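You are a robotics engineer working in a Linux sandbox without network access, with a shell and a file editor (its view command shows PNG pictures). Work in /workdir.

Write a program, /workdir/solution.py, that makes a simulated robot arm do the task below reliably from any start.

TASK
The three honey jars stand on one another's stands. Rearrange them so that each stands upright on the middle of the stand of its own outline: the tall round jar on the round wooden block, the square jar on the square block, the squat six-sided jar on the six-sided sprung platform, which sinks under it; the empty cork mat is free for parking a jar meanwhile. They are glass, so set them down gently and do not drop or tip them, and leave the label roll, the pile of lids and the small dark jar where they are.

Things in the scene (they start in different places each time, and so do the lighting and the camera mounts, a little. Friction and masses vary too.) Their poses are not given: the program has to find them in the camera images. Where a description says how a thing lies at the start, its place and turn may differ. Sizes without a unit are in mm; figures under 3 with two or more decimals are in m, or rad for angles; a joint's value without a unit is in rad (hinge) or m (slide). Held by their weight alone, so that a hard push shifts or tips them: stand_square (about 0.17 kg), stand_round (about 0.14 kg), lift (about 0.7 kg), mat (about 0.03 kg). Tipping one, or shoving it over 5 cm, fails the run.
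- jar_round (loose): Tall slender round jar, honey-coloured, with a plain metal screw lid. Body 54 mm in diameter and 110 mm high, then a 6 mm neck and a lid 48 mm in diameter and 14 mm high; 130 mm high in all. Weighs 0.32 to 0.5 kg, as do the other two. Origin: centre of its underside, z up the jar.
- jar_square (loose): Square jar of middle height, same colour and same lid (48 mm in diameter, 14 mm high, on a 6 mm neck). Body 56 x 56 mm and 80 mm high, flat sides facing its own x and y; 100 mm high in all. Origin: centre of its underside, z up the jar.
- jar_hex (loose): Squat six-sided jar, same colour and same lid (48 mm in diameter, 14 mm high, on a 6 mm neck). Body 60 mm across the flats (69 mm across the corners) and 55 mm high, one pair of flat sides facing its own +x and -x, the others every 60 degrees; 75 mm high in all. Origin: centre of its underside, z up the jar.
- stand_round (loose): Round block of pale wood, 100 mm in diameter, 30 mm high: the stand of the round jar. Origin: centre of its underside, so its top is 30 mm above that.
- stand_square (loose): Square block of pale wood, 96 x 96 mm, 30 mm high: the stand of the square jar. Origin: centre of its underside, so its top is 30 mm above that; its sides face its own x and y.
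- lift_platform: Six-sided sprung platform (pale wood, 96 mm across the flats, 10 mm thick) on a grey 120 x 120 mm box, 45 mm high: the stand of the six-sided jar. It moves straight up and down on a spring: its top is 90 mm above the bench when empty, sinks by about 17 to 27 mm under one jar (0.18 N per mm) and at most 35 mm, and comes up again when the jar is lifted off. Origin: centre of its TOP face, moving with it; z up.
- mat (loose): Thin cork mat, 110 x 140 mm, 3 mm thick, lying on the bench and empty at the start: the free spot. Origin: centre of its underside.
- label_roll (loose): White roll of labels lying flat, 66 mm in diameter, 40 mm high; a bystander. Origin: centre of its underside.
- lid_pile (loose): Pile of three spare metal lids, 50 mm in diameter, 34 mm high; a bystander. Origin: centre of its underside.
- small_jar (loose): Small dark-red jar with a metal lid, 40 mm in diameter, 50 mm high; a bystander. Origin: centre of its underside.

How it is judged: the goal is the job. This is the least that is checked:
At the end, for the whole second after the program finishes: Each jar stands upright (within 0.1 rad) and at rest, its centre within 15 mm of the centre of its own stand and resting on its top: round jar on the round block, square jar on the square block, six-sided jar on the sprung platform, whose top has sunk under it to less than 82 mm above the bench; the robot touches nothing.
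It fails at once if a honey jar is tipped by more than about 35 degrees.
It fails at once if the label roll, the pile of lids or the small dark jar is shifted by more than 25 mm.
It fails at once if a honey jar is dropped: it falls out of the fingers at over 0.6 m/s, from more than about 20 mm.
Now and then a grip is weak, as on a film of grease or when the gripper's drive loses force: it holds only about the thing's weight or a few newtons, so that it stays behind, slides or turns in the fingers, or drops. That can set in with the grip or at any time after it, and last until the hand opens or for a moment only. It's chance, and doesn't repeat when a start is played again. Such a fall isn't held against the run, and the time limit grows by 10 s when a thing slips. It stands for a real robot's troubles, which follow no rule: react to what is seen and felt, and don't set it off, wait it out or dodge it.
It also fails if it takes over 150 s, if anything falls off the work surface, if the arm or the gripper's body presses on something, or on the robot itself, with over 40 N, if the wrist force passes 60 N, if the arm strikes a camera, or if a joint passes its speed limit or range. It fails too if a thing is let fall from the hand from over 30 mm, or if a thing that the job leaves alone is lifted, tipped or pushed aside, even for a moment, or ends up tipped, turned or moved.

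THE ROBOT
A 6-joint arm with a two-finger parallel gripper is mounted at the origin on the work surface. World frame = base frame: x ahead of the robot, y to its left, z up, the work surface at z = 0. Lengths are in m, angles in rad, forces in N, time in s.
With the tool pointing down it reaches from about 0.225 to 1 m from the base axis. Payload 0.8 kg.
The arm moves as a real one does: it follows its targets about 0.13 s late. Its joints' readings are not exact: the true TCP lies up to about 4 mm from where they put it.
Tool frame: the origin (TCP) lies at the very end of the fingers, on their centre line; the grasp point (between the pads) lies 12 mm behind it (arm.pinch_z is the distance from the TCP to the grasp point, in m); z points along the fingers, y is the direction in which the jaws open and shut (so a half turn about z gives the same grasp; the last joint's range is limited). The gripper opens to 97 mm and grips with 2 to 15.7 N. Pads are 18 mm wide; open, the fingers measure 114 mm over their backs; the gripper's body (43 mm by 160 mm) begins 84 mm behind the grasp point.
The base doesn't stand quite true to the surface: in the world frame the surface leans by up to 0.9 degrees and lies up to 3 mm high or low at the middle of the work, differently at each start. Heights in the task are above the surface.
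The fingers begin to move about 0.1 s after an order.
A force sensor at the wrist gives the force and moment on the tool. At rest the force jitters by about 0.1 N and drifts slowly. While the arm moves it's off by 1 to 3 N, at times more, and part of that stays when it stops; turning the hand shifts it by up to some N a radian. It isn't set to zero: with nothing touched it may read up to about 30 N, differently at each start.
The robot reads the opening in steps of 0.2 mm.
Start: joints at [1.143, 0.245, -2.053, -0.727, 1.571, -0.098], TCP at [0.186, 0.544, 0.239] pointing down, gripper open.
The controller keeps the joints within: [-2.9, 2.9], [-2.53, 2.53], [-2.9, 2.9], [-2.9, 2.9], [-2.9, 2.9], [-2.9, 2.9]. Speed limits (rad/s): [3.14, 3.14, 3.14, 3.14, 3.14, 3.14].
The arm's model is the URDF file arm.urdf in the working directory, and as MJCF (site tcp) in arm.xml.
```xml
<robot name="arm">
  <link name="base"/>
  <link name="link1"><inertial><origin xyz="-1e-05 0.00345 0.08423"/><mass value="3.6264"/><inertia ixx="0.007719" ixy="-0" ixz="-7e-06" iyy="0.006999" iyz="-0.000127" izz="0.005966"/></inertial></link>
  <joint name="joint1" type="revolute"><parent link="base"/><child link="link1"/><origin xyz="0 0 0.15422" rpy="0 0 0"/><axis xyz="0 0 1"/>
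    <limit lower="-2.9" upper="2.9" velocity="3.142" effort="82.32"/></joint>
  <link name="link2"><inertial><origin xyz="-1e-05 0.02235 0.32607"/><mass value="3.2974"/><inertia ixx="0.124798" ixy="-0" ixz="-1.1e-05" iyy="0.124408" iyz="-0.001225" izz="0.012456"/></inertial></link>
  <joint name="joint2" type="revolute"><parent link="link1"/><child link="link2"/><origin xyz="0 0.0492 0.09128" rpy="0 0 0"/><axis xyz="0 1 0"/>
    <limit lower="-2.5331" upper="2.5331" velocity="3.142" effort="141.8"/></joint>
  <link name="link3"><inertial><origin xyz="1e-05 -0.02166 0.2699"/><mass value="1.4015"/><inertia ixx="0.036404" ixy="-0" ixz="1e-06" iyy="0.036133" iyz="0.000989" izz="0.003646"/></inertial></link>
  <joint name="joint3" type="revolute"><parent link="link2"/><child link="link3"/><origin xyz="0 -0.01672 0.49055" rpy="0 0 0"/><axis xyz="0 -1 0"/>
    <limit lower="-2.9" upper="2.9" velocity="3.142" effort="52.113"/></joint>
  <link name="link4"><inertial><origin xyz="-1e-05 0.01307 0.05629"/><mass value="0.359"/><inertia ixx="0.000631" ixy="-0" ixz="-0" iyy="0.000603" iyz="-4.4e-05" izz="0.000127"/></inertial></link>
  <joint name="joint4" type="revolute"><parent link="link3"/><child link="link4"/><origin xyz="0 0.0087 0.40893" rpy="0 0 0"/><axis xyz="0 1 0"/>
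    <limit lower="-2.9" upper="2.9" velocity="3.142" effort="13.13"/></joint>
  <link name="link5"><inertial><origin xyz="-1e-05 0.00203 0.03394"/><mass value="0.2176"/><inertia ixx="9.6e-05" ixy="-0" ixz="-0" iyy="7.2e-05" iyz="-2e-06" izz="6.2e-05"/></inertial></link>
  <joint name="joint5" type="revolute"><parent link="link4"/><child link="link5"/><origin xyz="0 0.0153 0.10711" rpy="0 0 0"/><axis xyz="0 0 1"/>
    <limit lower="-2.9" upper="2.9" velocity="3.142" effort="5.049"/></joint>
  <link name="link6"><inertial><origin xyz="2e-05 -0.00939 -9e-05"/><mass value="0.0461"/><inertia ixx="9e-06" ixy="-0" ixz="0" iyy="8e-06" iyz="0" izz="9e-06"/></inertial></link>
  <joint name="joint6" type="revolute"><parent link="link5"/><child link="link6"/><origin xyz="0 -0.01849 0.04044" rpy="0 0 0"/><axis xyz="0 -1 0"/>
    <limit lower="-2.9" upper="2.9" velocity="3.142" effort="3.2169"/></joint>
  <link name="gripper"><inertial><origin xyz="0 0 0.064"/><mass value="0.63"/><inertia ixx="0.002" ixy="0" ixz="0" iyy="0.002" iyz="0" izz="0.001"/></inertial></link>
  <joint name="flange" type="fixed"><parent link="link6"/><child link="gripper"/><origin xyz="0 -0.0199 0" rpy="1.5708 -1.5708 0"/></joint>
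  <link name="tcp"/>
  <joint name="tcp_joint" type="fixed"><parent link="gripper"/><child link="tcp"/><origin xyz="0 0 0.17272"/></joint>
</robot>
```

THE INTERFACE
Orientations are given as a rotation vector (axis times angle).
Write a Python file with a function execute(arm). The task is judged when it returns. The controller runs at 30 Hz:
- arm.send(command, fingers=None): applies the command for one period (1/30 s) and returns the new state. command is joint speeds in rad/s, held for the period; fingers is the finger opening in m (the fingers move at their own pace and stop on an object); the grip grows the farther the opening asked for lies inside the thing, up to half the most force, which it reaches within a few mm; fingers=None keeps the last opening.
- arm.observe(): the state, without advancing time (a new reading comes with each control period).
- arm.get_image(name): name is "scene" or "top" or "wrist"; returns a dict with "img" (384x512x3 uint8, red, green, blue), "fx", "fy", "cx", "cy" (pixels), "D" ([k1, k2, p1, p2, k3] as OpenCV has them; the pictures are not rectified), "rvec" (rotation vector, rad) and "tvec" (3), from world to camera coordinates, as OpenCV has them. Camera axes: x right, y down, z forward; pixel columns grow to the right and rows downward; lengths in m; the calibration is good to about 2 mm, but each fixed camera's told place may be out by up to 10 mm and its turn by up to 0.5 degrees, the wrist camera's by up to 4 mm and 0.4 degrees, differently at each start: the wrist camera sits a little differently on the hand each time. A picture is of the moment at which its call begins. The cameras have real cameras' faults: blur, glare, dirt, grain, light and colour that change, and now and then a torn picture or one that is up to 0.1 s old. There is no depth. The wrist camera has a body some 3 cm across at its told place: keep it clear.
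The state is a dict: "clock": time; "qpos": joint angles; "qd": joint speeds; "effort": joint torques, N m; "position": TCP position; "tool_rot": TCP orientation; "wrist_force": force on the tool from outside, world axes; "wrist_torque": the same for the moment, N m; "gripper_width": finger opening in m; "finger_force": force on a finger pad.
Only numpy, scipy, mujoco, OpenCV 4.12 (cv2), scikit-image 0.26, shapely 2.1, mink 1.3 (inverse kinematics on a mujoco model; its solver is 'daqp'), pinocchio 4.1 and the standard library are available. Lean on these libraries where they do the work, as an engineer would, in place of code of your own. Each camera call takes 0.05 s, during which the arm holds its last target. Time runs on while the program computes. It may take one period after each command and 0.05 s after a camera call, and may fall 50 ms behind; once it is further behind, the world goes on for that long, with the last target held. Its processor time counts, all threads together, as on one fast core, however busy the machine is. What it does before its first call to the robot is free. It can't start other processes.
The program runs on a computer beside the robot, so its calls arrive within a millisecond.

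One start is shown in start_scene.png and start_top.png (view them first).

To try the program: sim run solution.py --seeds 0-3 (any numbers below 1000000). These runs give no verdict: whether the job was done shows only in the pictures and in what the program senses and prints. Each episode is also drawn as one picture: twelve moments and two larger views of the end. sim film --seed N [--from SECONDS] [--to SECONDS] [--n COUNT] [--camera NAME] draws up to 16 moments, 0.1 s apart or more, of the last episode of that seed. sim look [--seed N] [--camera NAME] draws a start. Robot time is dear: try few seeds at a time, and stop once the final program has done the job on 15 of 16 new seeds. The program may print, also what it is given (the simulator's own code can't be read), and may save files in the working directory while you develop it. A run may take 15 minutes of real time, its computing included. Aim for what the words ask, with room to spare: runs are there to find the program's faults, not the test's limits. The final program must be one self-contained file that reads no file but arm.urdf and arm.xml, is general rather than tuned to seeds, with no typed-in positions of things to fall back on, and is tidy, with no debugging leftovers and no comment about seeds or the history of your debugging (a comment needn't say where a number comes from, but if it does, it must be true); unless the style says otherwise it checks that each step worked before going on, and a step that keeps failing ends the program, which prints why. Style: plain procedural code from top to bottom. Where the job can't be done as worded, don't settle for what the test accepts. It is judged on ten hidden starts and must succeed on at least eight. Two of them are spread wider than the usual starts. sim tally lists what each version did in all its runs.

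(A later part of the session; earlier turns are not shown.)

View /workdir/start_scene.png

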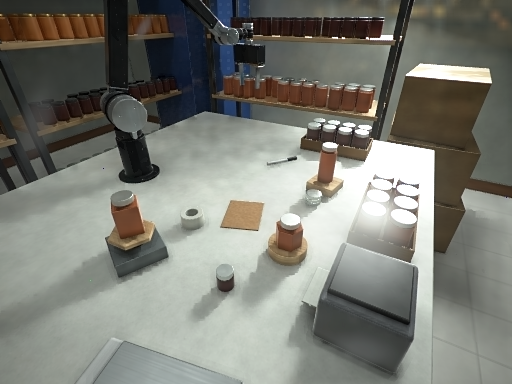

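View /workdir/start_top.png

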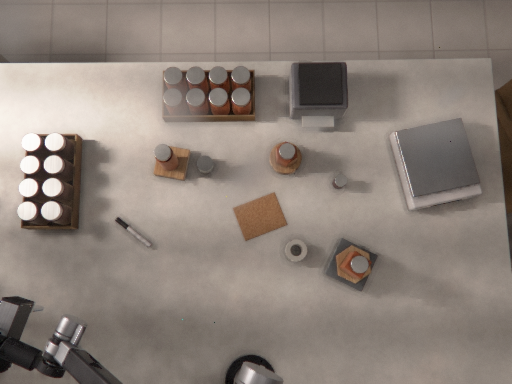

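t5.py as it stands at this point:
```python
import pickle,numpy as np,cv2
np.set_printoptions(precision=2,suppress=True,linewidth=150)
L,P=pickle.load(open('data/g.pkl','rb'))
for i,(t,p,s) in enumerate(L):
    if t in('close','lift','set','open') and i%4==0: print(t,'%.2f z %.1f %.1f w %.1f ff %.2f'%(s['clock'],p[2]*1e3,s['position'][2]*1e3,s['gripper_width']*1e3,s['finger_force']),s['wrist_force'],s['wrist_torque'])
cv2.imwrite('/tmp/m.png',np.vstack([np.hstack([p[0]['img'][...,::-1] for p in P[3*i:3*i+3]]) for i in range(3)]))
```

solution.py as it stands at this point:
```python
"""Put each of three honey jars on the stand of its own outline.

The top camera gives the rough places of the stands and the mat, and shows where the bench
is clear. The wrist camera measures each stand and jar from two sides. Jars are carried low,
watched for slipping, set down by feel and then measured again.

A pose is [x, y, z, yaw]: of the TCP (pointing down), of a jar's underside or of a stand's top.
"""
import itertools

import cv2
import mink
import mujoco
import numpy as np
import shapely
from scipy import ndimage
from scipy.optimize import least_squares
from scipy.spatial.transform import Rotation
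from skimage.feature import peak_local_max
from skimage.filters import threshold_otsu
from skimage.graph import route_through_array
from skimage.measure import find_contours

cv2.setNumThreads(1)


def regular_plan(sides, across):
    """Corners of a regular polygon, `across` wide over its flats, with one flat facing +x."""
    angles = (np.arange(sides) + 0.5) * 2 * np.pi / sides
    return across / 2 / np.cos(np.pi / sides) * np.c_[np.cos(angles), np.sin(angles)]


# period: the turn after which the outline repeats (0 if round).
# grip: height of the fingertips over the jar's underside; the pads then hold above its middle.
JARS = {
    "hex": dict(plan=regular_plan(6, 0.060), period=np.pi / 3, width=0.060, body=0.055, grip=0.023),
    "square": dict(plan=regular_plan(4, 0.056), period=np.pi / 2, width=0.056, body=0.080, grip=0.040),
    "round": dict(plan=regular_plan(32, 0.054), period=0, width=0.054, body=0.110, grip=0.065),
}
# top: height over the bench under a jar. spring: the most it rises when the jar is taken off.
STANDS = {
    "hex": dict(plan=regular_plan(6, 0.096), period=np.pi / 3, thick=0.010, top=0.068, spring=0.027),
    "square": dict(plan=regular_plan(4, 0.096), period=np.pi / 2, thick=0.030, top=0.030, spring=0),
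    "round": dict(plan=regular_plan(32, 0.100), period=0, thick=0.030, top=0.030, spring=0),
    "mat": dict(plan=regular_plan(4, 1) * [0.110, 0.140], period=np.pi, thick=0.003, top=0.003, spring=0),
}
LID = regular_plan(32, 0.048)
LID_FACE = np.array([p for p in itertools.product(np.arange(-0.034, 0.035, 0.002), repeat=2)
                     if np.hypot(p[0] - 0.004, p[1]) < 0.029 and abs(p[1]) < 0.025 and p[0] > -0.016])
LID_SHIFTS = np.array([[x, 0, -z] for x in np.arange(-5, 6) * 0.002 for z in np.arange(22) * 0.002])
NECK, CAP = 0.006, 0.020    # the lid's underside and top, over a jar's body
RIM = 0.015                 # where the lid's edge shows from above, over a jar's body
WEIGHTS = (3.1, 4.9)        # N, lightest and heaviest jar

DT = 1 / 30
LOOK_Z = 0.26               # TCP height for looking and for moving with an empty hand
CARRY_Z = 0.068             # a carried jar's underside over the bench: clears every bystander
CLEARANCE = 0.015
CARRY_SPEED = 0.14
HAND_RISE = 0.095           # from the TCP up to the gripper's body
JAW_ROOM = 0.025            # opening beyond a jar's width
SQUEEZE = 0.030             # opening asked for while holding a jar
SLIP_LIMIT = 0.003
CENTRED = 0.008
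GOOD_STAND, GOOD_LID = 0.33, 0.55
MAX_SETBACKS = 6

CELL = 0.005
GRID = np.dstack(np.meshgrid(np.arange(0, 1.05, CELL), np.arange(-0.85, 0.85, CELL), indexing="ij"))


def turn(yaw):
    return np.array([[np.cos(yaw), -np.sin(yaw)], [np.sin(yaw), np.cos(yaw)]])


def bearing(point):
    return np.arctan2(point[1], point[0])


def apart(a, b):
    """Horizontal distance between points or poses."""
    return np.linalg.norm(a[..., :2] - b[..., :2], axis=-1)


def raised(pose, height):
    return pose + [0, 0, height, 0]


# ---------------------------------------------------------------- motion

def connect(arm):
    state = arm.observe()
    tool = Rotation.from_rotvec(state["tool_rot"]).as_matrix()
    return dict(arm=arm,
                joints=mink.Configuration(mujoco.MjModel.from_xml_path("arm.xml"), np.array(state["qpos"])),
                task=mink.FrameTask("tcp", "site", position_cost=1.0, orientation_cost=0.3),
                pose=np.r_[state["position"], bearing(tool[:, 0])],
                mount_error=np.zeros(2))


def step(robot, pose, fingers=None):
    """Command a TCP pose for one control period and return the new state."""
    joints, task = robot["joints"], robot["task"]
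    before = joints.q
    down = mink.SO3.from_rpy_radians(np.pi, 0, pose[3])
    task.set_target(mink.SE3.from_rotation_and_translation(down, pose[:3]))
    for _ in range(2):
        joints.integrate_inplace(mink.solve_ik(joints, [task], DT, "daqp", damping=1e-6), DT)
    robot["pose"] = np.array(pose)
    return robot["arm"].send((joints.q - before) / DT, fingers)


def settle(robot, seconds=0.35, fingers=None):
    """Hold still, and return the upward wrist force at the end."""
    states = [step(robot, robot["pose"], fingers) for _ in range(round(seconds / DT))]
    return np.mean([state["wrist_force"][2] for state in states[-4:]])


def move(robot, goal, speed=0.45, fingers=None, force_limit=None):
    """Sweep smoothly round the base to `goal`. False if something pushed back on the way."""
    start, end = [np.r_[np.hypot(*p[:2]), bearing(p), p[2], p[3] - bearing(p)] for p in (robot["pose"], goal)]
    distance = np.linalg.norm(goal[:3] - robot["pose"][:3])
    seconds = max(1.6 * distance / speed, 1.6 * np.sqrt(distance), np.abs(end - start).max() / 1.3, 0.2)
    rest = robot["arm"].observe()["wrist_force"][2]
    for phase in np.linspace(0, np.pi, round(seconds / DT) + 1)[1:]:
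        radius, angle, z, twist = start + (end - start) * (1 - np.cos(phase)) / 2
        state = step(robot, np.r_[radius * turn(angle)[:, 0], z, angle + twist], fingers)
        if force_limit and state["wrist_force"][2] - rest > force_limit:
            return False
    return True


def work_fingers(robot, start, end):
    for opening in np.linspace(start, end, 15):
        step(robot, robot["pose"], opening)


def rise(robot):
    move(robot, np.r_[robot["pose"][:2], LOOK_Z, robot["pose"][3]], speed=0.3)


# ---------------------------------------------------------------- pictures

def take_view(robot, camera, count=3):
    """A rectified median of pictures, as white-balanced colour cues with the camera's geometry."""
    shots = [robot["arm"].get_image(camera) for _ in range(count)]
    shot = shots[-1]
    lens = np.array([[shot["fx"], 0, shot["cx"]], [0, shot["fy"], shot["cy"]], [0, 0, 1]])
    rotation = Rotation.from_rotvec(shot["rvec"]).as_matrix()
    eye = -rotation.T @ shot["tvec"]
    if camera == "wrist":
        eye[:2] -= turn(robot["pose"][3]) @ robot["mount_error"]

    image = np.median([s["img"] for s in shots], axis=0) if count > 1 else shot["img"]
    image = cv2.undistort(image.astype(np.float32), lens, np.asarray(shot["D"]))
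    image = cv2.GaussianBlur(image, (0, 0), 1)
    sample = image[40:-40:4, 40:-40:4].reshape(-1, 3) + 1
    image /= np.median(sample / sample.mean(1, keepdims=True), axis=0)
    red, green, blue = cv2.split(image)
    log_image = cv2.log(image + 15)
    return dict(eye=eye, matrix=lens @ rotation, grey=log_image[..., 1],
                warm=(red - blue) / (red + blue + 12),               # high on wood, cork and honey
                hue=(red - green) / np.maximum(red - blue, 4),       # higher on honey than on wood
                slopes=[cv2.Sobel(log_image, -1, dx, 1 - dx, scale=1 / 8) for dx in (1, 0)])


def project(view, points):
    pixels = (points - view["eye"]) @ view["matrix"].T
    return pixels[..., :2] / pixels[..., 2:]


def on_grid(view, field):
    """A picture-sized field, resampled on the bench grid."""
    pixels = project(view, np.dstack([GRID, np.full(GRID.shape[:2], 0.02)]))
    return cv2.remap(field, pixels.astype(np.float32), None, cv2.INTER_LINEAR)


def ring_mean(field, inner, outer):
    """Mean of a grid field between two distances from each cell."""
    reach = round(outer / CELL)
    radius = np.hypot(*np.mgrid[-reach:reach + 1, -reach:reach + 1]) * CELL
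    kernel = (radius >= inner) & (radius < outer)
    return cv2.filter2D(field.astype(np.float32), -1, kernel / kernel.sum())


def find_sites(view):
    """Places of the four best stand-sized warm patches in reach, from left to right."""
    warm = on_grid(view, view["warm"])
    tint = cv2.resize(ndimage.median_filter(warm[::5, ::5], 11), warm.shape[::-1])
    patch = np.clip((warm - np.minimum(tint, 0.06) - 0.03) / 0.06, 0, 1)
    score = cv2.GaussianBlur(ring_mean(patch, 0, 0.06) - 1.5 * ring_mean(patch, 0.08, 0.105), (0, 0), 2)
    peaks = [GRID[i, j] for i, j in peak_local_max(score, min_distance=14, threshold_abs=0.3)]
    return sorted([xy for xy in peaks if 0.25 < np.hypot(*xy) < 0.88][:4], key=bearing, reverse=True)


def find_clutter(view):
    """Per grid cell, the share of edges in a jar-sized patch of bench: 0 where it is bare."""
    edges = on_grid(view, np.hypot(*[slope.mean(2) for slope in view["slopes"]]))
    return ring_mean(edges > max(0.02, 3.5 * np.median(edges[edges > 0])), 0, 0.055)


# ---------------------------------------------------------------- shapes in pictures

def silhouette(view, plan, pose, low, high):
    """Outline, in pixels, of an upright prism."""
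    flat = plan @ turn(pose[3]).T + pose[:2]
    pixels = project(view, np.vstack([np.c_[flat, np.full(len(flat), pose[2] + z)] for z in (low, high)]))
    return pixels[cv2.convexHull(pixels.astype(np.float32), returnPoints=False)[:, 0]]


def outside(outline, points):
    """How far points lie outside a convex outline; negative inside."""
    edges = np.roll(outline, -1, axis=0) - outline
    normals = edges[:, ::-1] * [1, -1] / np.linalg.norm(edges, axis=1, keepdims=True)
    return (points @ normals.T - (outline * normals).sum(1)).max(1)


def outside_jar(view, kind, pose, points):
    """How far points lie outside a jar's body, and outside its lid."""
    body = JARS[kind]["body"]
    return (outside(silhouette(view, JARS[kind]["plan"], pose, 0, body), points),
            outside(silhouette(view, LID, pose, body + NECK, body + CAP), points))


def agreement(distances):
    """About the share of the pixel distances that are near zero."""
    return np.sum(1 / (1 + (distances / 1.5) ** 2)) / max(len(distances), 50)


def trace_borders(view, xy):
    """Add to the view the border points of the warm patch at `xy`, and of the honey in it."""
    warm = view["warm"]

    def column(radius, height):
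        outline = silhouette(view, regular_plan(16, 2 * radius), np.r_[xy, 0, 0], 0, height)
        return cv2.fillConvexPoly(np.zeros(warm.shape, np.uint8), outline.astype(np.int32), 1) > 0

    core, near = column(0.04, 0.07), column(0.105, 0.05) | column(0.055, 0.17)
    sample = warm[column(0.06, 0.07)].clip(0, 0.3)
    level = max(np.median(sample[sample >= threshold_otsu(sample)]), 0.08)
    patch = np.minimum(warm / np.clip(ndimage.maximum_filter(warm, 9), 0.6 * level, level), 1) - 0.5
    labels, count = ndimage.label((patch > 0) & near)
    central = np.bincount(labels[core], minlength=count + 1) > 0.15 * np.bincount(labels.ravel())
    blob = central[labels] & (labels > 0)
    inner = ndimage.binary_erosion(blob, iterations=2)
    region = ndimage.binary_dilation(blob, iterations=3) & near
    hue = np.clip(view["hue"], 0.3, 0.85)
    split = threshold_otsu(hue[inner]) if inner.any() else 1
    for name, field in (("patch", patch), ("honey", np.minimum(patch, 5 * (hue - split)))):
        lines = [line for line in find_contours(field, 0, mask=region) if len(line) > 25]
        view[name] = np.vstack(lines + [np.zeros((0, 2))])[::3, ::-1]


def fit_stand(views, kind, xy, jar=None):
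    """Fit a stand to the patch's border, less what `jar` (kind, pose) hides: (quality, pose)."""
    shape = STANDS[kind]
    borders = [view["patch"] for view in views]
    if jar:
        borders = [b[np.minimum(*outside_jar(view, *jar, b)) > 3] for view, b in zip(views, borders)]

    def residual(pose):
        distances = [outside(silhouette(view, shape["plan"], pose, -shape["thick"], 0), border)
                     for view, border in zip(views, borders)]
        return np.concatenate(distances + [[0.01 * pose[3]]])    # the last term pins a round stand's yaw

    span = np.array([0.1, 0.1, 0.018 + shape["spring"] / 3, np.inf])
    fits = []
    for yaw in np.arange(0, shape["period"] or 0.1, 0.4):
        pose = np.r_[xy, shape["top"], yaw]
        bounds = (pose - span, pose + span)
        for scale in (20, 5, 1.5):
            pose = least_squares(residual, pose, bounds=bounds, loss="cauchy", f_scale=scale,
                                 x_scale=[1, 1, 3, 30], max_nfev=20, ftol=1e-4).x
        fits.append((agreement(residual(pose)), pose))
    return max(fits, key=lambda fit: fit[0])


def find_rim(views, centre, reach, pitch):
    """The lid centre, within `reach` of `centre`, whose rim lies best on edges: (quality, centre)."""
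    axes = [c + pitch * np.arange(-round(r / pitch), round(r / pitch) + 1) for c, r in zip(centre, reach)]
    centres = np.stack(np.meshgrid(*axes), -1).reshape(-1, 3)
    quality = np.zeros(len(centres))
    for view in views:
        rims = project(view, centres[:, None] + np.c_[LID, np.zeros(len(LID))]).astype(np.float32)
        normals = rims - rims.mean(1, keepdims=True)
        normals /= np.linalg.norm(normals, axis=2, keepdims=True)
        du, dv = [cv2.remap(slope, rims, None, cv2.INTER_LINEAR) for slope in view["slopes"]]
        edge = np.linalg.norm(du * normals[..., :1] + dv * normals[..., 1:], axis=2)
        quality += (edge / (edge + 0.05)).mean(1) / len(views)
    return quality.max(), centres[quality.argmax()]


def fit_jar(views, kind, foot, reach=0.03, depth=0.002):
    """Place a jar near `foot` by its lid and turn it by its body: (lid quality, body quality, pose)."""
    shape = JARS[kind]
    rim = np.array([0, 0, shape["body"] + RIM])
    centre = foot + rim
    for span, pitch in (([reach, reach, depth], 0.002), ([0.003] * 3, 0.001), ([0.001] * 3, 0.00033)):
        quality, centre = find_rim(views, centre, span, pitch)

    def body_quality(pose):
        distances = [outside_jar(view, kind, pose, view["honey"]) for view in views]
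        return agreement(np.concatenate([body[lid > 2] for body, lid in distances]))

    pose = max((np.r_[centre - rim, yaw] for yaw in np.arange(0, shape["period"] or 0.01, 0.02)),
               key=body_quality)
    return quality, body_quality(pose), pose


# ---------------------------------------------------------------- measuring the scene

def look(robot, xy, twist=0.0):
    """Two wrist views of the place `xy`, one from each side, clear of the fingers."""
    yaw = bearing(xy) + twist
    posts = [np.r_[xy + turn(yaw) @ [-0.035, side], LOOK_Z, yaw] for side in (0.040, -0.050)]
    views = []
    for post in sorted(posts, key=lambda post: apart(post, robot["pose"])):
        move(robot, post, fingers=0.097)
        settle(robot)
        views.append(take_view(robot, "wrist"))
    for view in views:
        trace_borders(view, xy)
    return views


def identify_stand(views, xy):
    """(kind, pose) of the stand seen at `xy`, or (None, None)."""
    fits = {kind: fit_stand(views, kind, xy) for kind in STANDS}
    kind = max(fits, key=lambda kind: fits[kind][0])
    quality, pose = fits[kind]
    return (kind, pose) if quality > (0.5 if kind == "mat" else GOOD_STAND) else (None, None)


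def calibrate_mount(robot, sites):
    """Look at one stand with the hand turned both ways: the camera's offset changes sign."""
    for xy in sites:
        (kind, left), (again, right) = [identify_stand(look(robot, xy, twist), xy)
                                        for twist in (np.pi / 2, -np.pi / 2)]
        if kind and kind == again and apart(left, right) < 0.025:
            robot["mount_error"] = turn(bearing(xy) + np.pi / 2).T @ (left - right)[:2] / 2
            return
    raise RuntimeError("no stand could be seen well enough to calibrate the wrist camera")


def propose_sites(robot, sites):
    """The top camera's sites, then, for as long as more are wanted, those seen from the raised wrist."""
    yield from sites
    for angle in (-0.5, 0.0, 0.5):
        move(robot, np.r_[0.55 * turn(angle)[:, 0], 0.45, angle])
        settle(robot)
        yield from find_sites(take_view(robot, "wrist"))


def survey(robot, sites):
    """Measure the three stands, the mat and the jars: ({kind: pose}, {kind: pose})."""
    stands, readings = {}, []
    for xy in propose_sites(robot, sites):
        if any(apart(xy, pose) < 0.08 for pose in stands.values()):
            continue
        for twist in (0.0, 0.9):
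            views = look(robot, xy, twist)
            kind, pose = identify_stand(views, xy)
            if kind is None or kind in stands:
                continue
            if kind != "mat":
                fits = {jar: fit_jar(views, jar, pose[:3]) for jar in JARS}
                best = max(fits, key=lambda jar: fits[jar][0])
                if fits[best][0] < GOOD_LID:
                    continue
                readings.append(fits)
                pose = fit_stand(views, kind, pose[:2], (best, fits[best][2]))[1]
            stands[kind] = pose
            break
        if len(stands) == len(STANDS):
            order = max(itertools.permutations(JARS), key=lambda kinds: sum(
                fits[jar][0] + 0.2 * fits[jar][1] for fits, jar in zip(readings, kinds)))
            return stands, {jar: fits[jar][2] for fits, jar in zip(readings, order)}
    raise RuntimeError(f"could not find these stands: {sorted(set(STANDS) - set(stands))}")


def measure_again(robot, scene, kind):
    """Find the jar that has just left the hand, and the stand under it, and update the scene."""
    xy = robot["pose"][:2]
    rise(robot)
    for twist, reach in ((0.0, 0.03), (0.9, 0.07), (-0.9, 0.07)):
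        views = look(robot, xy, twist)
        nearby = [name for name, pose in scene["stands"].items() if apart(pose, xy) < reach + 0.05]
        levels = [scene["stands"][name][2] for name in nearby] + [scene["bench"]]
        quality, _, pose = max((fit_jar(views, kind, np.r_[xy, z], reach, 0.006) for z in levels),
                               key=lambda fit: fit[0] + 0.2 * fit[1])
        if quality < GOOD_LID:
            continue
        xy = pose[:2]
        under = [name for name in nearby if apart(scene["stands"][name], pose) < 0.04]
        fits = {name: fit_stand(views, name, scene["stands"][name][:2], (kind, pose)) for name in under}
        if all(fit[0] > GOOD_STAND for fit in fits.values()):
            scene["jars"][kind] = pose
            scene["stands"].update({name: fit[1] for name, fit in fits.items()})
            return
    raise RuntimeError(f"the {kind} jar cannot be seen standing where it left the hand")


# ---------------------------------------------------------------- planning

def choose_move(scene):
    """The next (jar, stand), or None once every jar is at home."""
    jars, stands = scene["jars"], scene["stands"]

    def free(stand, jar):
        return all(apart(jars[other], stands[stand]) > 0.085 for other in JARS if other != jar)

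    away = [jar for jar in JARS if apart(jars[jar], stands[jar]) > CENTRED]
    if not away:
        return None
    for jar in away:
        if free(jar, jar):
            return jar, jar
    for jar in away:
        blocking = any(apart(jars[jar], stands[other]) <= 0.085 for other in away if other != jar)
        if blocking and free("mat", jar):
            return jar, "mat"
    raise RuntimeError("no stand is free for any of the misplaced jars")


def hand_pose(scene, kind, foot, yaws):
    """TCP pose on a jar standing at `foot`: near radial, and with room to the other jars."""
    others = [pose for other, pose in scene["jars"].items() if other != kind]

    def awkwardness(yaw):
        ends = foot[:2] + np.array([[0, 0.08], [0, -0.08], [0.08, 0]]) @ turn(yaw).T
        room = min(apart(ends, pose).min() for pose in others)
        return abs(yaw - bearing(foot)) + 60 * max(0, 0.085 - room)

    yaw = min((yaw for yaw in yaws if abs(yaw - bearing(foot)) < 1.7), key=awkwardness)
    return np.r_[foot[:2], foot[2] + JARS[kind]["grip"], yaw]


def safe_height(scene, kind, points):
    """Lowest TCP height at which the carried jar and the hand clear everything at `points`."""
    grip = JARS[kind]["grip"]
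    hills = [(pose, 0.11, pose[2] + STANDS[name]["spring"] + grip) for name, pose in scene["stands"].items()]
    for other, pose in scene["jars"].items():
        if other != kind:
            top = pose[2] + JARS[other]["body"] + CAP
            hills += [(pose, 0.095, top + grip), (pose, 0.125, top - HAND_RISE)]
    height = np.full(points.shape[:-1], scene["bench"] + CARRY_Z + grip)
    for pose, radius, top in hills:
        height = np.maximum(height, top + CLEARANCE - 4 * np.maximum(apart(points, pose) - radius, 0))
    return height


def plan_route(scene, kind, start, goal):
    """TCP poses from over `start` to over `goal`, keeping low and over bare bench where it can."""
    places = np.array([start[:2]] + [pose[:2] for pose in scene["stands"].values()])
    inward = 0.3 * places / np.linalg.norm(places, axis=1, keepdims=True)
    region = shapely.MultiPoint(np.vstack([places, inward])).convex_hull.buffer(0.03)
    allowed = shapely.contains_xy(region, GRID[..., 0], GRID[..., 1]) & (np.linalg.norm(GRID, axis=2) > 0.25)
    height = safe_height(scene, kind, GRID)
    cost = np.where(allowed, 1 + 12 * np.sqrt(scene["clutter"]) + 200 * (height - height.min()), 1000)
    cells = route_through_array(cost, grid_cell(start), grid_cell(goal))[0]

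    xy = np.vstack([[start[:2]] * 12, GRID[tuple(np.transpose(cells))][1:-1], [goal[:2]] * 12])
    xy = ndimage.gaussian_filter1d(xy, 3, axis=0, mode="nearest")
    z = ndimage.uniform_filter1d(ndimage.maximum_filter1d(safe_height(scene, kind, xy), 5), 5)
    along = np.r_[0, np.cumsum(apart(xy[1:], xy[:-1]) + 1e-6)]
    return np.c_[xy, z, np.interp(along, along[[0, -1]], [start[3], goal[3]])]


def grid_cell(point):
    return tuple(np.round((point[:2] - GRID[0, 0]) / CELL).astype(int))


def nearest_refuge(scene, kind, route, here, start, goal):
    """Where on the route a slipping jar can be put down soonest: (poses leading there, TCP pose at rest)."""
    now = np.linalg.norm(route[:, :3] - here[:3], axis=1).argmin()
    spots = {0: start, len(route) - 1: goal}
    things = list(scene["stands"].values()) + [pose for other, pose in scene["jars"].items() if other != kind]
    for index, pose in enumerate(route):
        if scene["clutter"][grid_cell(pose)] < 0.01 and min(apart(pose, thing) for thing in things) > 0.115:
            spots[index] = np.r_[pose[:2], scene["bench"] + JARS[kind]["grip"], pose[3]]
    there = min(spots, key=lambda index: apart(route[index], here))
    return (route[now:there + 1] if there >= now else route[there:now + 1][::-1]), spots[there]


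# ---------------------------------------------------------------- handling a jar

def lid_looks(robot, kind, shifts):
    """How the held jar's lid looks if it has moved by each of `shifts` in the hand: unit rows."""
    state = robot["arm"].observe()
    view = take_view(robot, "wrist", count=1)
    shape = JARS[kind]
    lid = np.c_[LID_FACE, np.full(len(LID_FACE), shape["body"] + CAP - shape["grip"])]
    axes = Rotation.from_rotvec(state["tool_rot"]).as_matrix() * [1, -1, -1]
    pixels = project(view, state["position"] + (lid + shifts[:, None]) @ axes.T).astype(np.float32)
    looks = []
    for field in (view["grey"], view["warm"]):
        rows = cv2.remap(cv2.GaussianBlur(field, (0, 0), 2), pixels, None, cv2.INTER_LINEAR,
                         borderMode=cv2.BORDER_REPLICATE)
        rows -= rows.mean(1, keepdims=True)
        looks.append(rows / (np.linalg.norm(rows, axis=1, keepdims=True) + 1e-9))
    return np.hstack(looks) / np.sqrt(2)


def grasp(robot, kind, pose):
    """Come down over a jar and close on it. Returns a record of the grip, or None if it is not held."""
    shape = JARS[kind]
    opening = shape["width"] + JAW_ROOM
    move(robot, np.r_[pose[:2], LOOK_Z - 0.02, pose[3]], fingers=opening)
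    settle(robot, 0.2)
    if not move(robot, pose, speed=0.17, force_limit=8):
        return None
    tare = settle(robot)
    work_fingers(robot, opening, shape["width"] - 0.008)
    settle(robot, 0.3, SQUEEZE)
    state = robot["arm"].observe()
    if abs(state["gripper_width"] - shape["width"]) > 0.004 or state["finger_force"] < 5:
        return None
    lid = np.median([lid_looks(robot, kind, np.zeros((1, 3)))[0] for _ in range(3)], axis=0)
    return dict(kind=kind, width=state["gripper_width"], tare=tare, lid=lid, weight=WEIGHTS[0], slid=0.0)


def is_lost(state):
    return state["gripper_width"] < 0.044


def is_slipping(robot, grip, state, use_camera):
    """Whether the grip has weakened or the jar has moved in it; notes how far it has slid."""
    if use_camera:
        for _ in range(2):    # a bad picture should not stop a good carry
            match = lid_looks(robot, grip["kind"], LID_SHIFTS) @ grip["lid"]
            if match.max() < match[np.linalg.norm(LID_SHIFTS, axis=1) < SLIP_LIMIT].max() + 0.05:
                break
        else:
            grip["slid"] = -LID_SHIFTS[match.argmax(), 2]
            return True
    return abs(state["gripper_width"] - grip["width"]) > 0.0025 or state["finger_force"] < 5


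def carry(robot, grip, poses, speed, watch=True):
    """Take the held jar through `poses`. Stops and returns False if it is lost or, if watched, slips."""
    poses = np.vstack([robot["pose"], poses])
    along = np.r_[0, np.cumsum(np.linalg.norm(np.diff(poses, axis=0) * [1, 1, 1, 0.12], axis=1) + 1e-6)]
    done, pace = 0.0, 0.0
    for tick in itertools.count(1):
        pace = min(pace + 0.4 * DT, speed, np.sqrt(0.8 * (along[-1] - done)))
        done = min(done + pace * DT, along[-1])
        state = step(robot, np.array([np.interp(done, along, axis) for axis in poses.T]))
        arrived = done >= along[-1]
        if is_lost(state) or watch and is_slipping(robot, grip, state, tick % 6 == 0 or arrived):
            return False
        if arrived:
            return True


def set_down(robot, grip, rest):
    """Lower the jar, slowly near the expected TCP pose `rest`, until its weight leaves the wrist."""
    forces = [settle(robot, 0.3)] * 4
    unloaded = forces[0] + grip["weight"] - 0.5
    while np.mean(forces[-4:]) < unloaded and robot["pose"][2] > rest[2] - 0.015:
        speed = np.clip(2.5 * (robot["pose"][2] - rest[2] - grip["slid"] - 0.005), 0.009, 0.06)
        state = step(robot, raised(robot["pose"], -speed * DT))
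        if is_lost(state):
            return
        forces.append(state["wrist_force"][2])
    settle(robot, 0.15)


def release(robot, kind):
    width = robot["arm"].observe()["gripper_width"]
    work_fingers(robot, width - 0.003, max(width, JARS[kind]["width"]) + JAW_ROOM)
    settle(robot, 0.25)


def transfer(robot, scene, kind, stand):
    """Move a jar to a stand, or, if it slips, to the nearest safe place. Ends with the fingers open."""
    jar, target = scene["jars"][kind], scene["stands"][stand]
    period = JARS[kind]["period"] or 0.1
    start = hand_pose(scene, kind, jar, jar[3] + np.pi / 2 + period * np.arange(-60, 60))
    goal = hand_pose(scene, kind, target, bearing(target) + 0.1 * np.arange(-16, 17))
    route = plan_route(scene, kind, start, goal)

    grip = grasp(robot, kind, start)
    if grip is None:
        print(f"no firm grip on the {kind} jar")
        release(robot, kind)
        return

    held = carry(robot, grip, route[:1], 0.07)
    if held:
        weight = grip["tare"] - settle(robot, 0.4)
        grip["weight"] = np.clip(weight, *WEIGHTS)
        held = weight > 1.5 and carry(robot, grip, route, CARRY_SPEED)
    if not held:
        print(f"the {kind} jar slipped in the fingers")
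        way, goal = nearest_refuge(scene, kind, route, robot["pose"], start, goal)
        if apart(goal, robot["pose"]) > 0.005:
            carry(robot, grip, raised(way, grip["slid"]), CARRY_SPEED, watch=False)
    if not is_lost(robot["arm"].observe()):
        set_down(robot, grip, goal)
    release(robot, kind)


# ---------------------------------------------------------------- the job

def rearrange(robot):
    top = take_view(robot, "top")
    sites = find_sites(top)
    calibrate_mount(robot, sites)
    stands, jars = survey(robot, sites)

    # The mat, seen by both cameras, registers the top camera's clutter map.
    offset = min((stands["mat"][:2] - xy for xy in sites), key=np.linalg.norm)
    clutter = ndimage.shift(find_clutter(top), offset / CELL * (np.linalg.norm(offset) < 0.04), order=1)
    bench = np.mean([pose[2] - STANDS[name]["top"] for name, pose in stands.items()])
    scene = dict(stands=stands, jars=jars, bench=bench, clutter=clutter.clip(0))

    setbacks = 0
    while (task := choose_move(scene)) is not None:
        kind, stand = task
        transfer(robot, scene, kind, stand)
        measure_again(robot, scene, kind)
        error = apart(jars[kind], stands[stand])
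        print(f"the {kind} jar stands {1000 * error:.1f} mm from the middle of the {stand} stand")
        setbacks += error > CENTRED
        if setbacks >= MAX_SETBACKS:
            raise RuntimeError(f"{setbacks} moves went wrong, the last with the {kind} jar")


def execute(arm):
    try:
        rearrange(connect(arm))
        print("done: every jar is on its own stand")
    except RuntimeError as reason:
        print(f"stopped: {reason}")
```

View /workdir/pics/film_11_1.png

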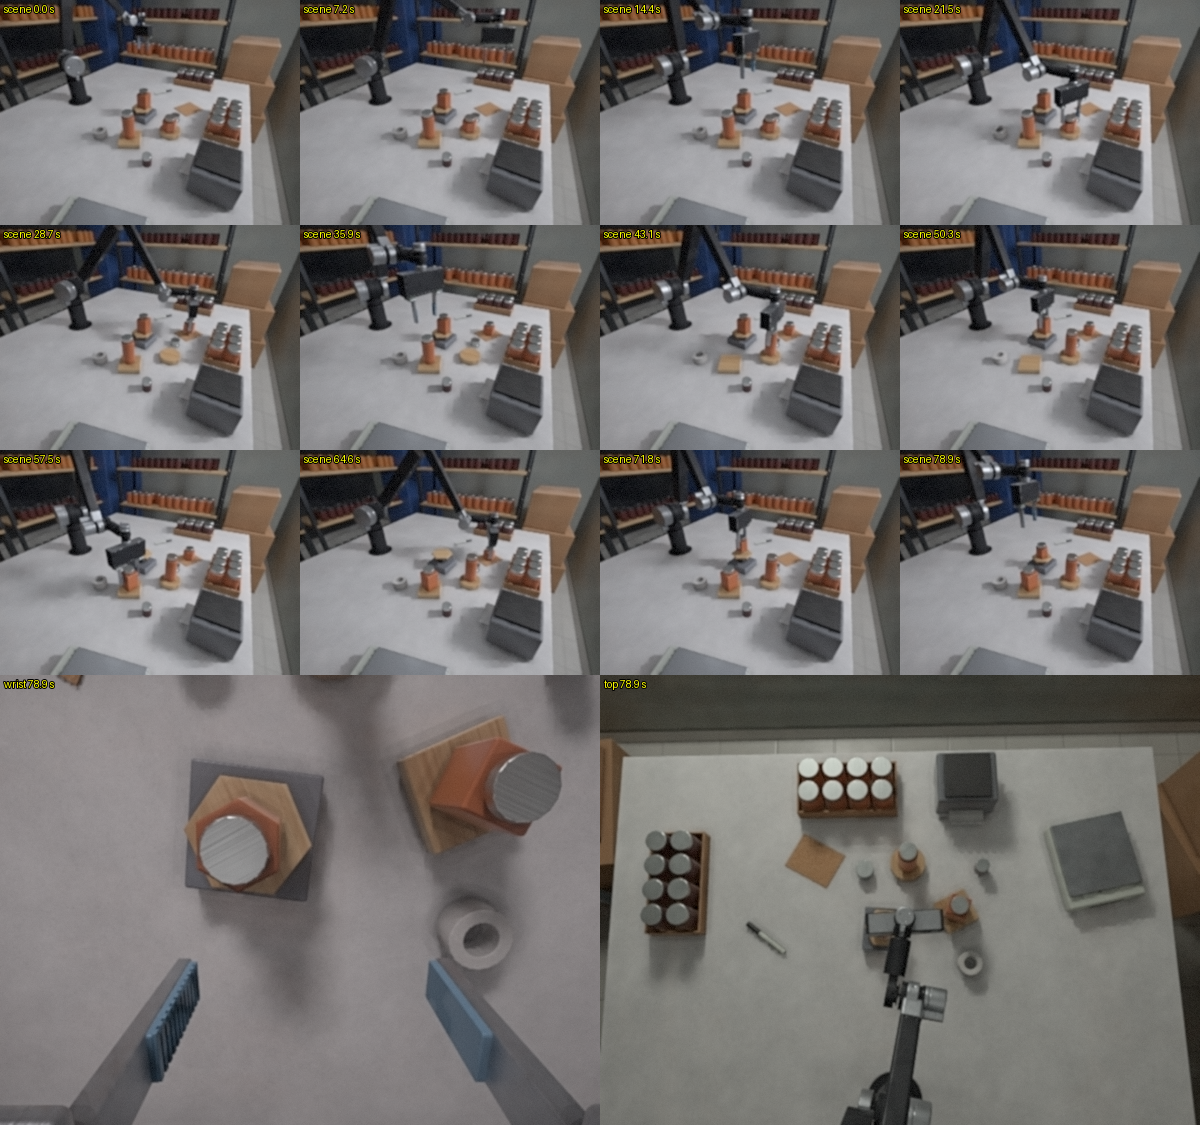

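```bash
cd /workdir; python - <<'E'
s=open('solution.py').read()
s=s.replace("level = max(np.median(","level = max(0.85 * np.median(")
s=s.replace("stands, readings = {}, []","stands, readings = {}, {}").replace("readings.append(fits)","readings[kind] = fits")
s=s.replace('''for fits, jar in zip(readings, kinds)))
            return stands, {jar: fits[jar][2] for fits, jar in zip(readings, order)}
''','''for fits, jar in zip(readings.values(), kinds)))
            jars = {}
            for (stand, fits), jar in zip(readings.items(), order):
                jars[jar] = fits[jar][2]
                stands[stand][2] = jars[jar][2]    # the lid gives the surer height
            return stands, jars
''')
s=s.replace("{name: fit[1] for name, fit in fits.items()}","{name: np.r_[fit[1][:2], pose[2], fit[1][3]] for name, fit in fits.items()}")
open('solution.py','w').write(s)
E
cat > routes.py <<'E'
from solution import *
import pickle,glob,sys,os
fs=sorted(glob.glob('data/r*.pkl'),key=os.path.getmtime)[-int(sys.argv[1]):];ims=[]
for f in fs:
    L=pickle.load(open(f,'rb'));s=L['shots'][0][2];im=cv2.resize(cv2.imdecode(s['img'],1)[...,::-1],None,fx=2,fy=2)
    K=np.array([[s["fx"],0,s["cx"]],[0,s["fy"],s["cy"]],[0,0,1]])
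    for (t,n,r),c in zip([e for e in L['ev'] if e[1]=='plan_route'],[(0,0,255),(0,255,0),(255,0,0),(0,255,255),(255,0,255),(255,255,0)]*3):
        u=cv2.projectPoints(np.c_[r[:,:2],np.full(len(r),.02)],s['rvec'],s['tvec'],K,s['D'])[0]
        cv2.polylines(im,[np.int32(u*2)],False,c,2);print(f,'len %.2f z %.3f..%.3f'%(apart(r[1:],r[:-1]).sum(),r[:,2].min(),r[:,2].max()))
    ims.append(im[180:660,200:820])
ims+=[ims[0]*0]*(-len(ims)%3)
cv2.imwrite('/tmp/m.png',np.vstack([np.hstack(ims[i:i+3]) for i in range(0,len(ims),3)]))
E
cat solution.py dbg_tail.py > dbg.py; sim run dbg.py --seeds 5,11,14,18,28,35 | grep -v "grasp\|measure_again"; python routes.py 6
```

View /tmp/m.png

```text
seed 5: ran (90.26 s, 3.38 s of it while the program computed)
  peaks (forces smoothed over 0.04 s; joint_speed as a share of its limit): {'wrist_N': 9.75, 'joint_speed': 0.64}
  printed:
      [0.1-8.1] calibrate_mount [ 0.0027 -0.0028]
      [8.1-18.6] survey ({'square': array([ 0.6113,  0.2352,  0.03  , -0.2197]), 'mat': array([ 0.4803,  0.1542, -0.0001,  0.3742]), 'hex': array([ 0.5331, -0.073 ,  0.0632,  0.5868]), 'round': array([ 0.5219, -0.2263,  0.024 ,  0.0138])}, {'round': array([0.6054, 0.236 , 0.03  , 0.    ]), 'square': array([ 0.5273, -0.0684,  0.0632,  0.78  ]), 'hex': array([ 0.5301, -0.224 ,  0.024 ,  1.02  ])})
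      [22.4-23.3] carry (True, 3.1, 0.0)
      [23.7-30.2] carry (True, 4.32, 0.0)
      [30.2-32.8] set_down z-rest 0.0028
    the hex jar stands 0.7 mm from the middle of the mat stand
      [40.5-41.3] carry (True, 3.1, 0.0)
      [41.7-50.0] carry (True, 3.8, 0.0)
      [50.0-52.4] set_down z-rest 0.0012
    the round jar stands 1.3 mm from the middle of the round stand
      [59.5-60.5] carry (True, 3.1, 0.0)
      [60.9-64.2] carry (False, 4.61, np.float64(0.024))
    the square jar slipped in the fingers
      [64.2-64.9] carry (True, 4.61, np.float64(0.024))
      [64.9-69.8] set_down z-rest 0.0026
    the square jar stands 1.5 mm from the middle of the square stand
      [77.6-79.0] carry (True, 3.1, 0.0)
      [79.4-83.2] carry (True, 4.14, 0.0)
      [83.2-85.1] set_down z-rest 0.0048
    the hex jar stands 0.6 mm from the middle of the hex stand
    done: every jar is on its own stand
    data/r96999.pkl
seed 11: ran (86.49 s, 3.34 s of it while the program computed)
  peaks (forces smoothed over 0.04 s; joint_speed as a share of its limit): {'wrist_N': 8.66, 'joint_speed': 0.65}
  printed:
      [0.1-8.1] calibrate_mount [-0.0044 -0.0046]
      [8.1-19.5] survey ({'mat': array([ 0.5662,  0.172 , -0.0071, -0.1026]), 'square': array([ 0.5309, -0.0127,  0.0229, -0.4754]), 'round': array([ 0.6872, -0.0632,  0.0263, -0.0054]), 'hex': array([ 0.3455, -0.3882,  0.0586, -0.3695])}, {'round': array([ 0.5336, -0.0051,  0.0229,  0.    ]), 'hex': array([ 0.6918, -0.0564,  0.0263,  1.    ]), 'square': array([ 0.3432, -0.3891,  0.0586,  0.86  ])})
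      [24.7-25.4] carry (True, 3.1, 0.0)
      [25.9-28.8] carry (True, 4.3, 0.0)
      [28.8-31.2] set_down z-rest 0.0055
    the hex jar stands 2.9 mm from the middle of the mat stand
      [38.8-39.6] carry (True, 3.1, 0.0)
      [40.0-42.0] carry (True, 4.0, 0.0)
      [42.0-44.7] set_down z-rest -0.0020
    the round jar stands 2.4 mm from the middle of the round stand
      [52.6-53.5] carry (True, 3.1, 0.0)
      [53.9-59.9] carry (True, 4.88, 0.0)
      [59.9-62.3] set_down z-rest 0.0012
    the square jar stands 2.4 mm from the middle of the square stand
      [70.5-71.8] carry (True, 3.1, 0.0)
      [72.2-79.8] carry (True, 4.42, 0.0)
      [79.8-81.4] set_down z-rest 0.0076
    the hex jar stands 1.7 mm from the middle of the hex stand
    done: every jar is on its own stand
    data/r489933.pkl
seed 14: ran (85.56 s, 3.32 s of it while the program computed)
  peaks (forces smoothed over 0.04 s; joint_speed as a share of its limit): {'wrist_N': 7.16, 'joint_speed': 0.64}
  printed:
      [0.1-8.2] calibrate_mount [-0.0022 -0.0017]
      [8.2-19.1] survey ({'mat': array([ 0.6795,  0.2201, -0.0014,  3.373 ]), 'hex': array([0.418 , 0.0849, 0.0644, 0.2196]), 'square': array([ 0.5631, -0.2025,  0.0303,  0.3556]), 'round': array([ 0.5712, -0.3486,  0.0323,  0.004 ])}, {'square': array([0.4145, 0.0869, 0.0644, 1.36  ]), 'round': array([ 0.5589, -0.2028,  0.0303,  0.    ]), 'hex': array([ 0.5741, -0.3559,  0.0323,  0.08  ])})
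      [22.8-23.6] carry (True, 3.1, 0.0)
      [24.0-31.9] carry (True, 3.75, 0.0)
      [31.9-34.4] set_down z-rest 0.0050
    the hex jar stands 1.6 mm from the middle of the mat stand
      [42.7-43.5] carry (True, 3.1, 0.0)
      [43.9-45.6] carry (True, 4.63, 0.0)
      [45.6-48.2] set_down z-rest -0.0005
    the round jar stands 1.0 mm from the middle of the round stand
      [56.2-57.1] carry (True, 3.1, 0.0)
      [57.5-62.0] carry (True, 4.31, 0.0)
      [62.0-64.4] set_down z-rest 0.0005
    the square jar stands 2.2 mm from the middle of the square stand
      [73.5-74.8] carry (True, 3.1, 0.0)
      [75.2-78.8] carry (True, 3.79, 0.0)
      [78.8-80.4] set_down z-rest 0.0077
    the hex jar stands 0.5 mm from the middle of the hex stand
    done: every jar is on its own stand
    data/r35484.pkl
seed 18: ran (87.58 s, 3.43 s of it while the program computed)
  peaks (forces smoothed over 0.04 s; joint_speed as a share of its limit): {'wrist_N': 8.02, 'joint_speed': 0.64}
  printed:
      [0.1-8.0] calibrate_mount [-0.0025 -0.0022]
      [8.0-19.4] survey ({'hex': array([0.5999, 0.3416, 0.0705, 0.0775]), 'round': array([ 0.5098, -0.0093,  0.0312, -0.023 ]), 'mat': array([ 0.6413, -0.0448,  0.0053, -0.1976]), 'square': array([ 0.4187, -0.3002,  0.0293, -0.4281])}, {'square': array([0.5897, 0.3473, 0.0705, 1.54  ]), 'hex': array([ 0.5095, -0.0073,  0.0312,  0.08  ]), 'round': array([ 0.4094, -0.2861,  0.0293,  0.    ])})
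      [23.8-24.7] carry (True, 3.1, 0.0)
      [25.1-26.8] carry (True, 4.37, 0.0)
      [26.8-29.7] set_down z-rest 0.0009
    the hex jar stands 1.6 mm from the middle of the mat stand
      [37.5-38.4] carry (True, 3.1, 0.0)
      [38.8-44.2] carry (True, 3.98, 0.0)
      [44.2-46.7] set_down z-rest 0.0007
    the round jar stands 2.4 mm from the middle of the round stand
      [54.5-55.4] carry (True, 3.1, 0.0)
      [55.8-63.5] carry (True, 4.44, 0.0)
      [63.5-65.8] set_down z-rest 0.0027
    the square jar stands 2.1 mm from the middle of the square stand
      [74.4-75.7] carry (True, 3.1, 0.0)
      [76.0-80.4] carry (True, 4.46, 0.0)
      [80.4-82.5] set_down z-rest 0.0038
    the hex jar stands 0.6 mm from the middle of the hex stand
    done: every jar is on its own stand
    data/r247873.pkl
seed 28: ran (102.62 s, 3.5 s of it while the program computed)
  peaks (forces smoothed over 0.04 s; joint_speed as a share of its limit): {'wrist_N': 13.53, 'joint_speed': 0.64}
  printed:
      [0.1-7.6] calibrate_mount [ 0.0025 -0.0004]
      [7.6-17.9] survey ({'mat': array([ 0.5889,  0.3549,  0.0012, -0.3829]), 'square': array([ 0.4887,  0.109 ,  0.0298, -0.4731]), 'hex': array([ 0.5341, -0.0463,  0.0728,  0.4463]), 'round': array([ 0.5146, -0.2108,  0.0307, -0.025 ])}, {'round': array([0.4779, 0.1074, 0.0298, 0.    ]), 'square': array([ 0.5365, -0.0517,  0.0728,  0.42  ]), 'hex': array([ 0.5082, -0.205 ,  0.0307,  0.8   ])})
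      [21.6-22.5] carry (True, 3.1, 0.0)
      [22.9-30.9] carry (True, 4.6, 0.0)
      [30.9-33.4] set_down z-rest 0.0044
    the hex jar stands 2.5 mm from the middle of the mat stand
      [41.1-42.0] carry (True, 3.1, 0.0)
      [42.4-43.5] carry (False, 4.36, np.float64(0.0))
    the round jar slipped in the fingers
      [43.5-43.9] carry (True, 4.36, np.float64(0.0))
      [43.9-47.1] set_down z-rest -0.0015
    the round jar stands 341.8 mm from the middle of the round stand
      [54.2-55.2] carry (True, 3.1, 0.0)
      [55.6-57.7] carry (True, 3.59, 0.0)
      [57.7-60.0] set_down z-rest 0.0022
    the square jar stands 1.2 mm from the middle of the square stand
      [68.5-69.8] carry (True, 3.1, 0.0)
      [70.2-78.1] carry (True, 4.83, 0.0)
      [78.1-80.5] set_down z-rest 0.0005
    the hex jar stands 1.8 mm from the middle of the hex stand
      [88.1-89.5] carry (True, 3.1, 0.0)
      [89.9-94.8] carry (True, 4.15, 0.0)
      [94.8-97.4] set_down z-rest -0.0007
    the round jar stands 1.5 mm from the middle of the round stand
    done: every jar is on its own stand
    data/r774042.pkl
seed 35: ran (99.12 s, 3.56 s of it while the program computed)
  peaks (forces smoothed over 0.04 s; joint_speed as a share of its limit): {'wrist_N': 9.37, 'joint_speed': 0.65}
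  printed:
      [0.1-7.7] calibrate_mount [-0.0032 -0.0011]
      [7.7-18.1] survey ({'square': array([0.5429, 0.2799, 0.0293, 0.4439]), 'mat': array([ 0.5513,  0.0786, -0.001 , -0.8004]), 'hex': array([ 0.5331, -0.2149,  0.0639,  0.4185]), 'round': array([ 0.5617, -0.381 ,  0.0253, -0.0421])}, {'round': array([0.5369, 0.2786, 0.0293, 0.    ]), 'square': array([ 0.5277, -0.2108,  0.0639,  1.    ]), 'hex': array([ 0.561 , -0.3829,  0.0253,  0.8   ])})
      [21.8-22.7] carry (True, 3.1, 0.0)
      [23.1-30.6] carry (True, 3.52, 0.0)
      [30.6-33.2] set_down z-rest 0.0035
    the hex jar stands 0.8 mm from the middle of the mat stand
      [41.1-41.6] carry (False, 3.1, np.float64(0.014))
    the round jar slipped in the fingers
      [41.6-42.6] set_down z-rest 0.0218
    the round jar stands 659.4 mm from the middle of the round stand
      [49.4-50.2] carry (True, 3.1, 0.0)
      [50.6-59.6] carry (True, 4.23, 0.0)
      [59.6-62.2] set_down z-rest 0.0001
    the round jar stands 1.4 mm from the middle of the round stand
      [69.2-70.2] carry (True, 3.1, 0.0)
      [70.6-77.0] carry (True, 4.31, 0.0)
      [77.0-79.5] set_down z-rest 0.0006
    the square jar stands 1.6 mm from the middle of the square stand
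      [87.4-88.6] carry (True, 3.1, 0.0)
      [89.0-92.3] carry (True, 3.64, 0.0)
      [92.3-93.9] set_down z-rest 0.0076
    the hex jar stands 0.6 mm from the middle of the hex stand
    done: every jar is on its own stand
    data/r201388.pkl
seed 5 drawn, picture: /workdir/pics/film_17_5.png
seed 11 drawn, picture: /workdir/pics/film_17_11.png
seed 14 drawn, picture: /workdir/pics/film_17_14.png
seed 18 drawn, picture: /workdir/pics/film_17_18.png
seed 28 drawn, picture: /workdir/pics/film_17_28.png
seed 35 drawn, picture: /workdir/pics/film_17_35.png
6 run
data/r489933.pkl len 0.27 z 0.083..0.084
data/r489933.pkl len 0.17 z 0.125..0.125
data/r489933.pkl len 0.58 z 0.100..0.141
data/r489933.pkl len 0.76 z 0.083..0.124
data/r35484.pkl len 0.84 z 0.090..0.090
data/r35484.pkl len 0.15 z 0.132..0.132
data/r35484.pkl len 0.42 z 0.107..0.146
data/r35484.pkl len 0.34 z 0.090..0.129
data/r247873.pkl len 0.14 z 0.092..0.092
data/r247873.pkl len 0.54 z 0.134..0.134
data/r247873.pkl len 0.80 z 0.109..0.152
data/r247873.pkl len 0.42 z 0.092..0.135
data/r96999.pkl len 0.68 z 0.088..0.088
data/r96999.pkl len 0.88 z 0.130..0.130
data/r96999.pkl len 0.33 z 0.105..0.145
data/r96999.pkl len 0.36 z 0.088..0.128
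data/r774042.pkl len 0.83 z 0.092..0.092
data/r774042.pkl len 0.59 z 0.134..0.134
data/r774042.pkl len 0.18 z 0.109..0.155
data/r774042.pkl len 0.81 z 0.092..0.138
data/r774042.pkl len 0.47 z 0.134..0.134
data/r201388.pkl len 0.79 z 0.088..0.088
data/r201388.pkl len 0.95 z 0.130..0.130
data/r201388.pkl len 0.95 z 0.130..0.130
data/r201388.pkl len 0.64 z 0.105..0.146
data/r201388.pkl len 0.30 z 0.088..0.129
```

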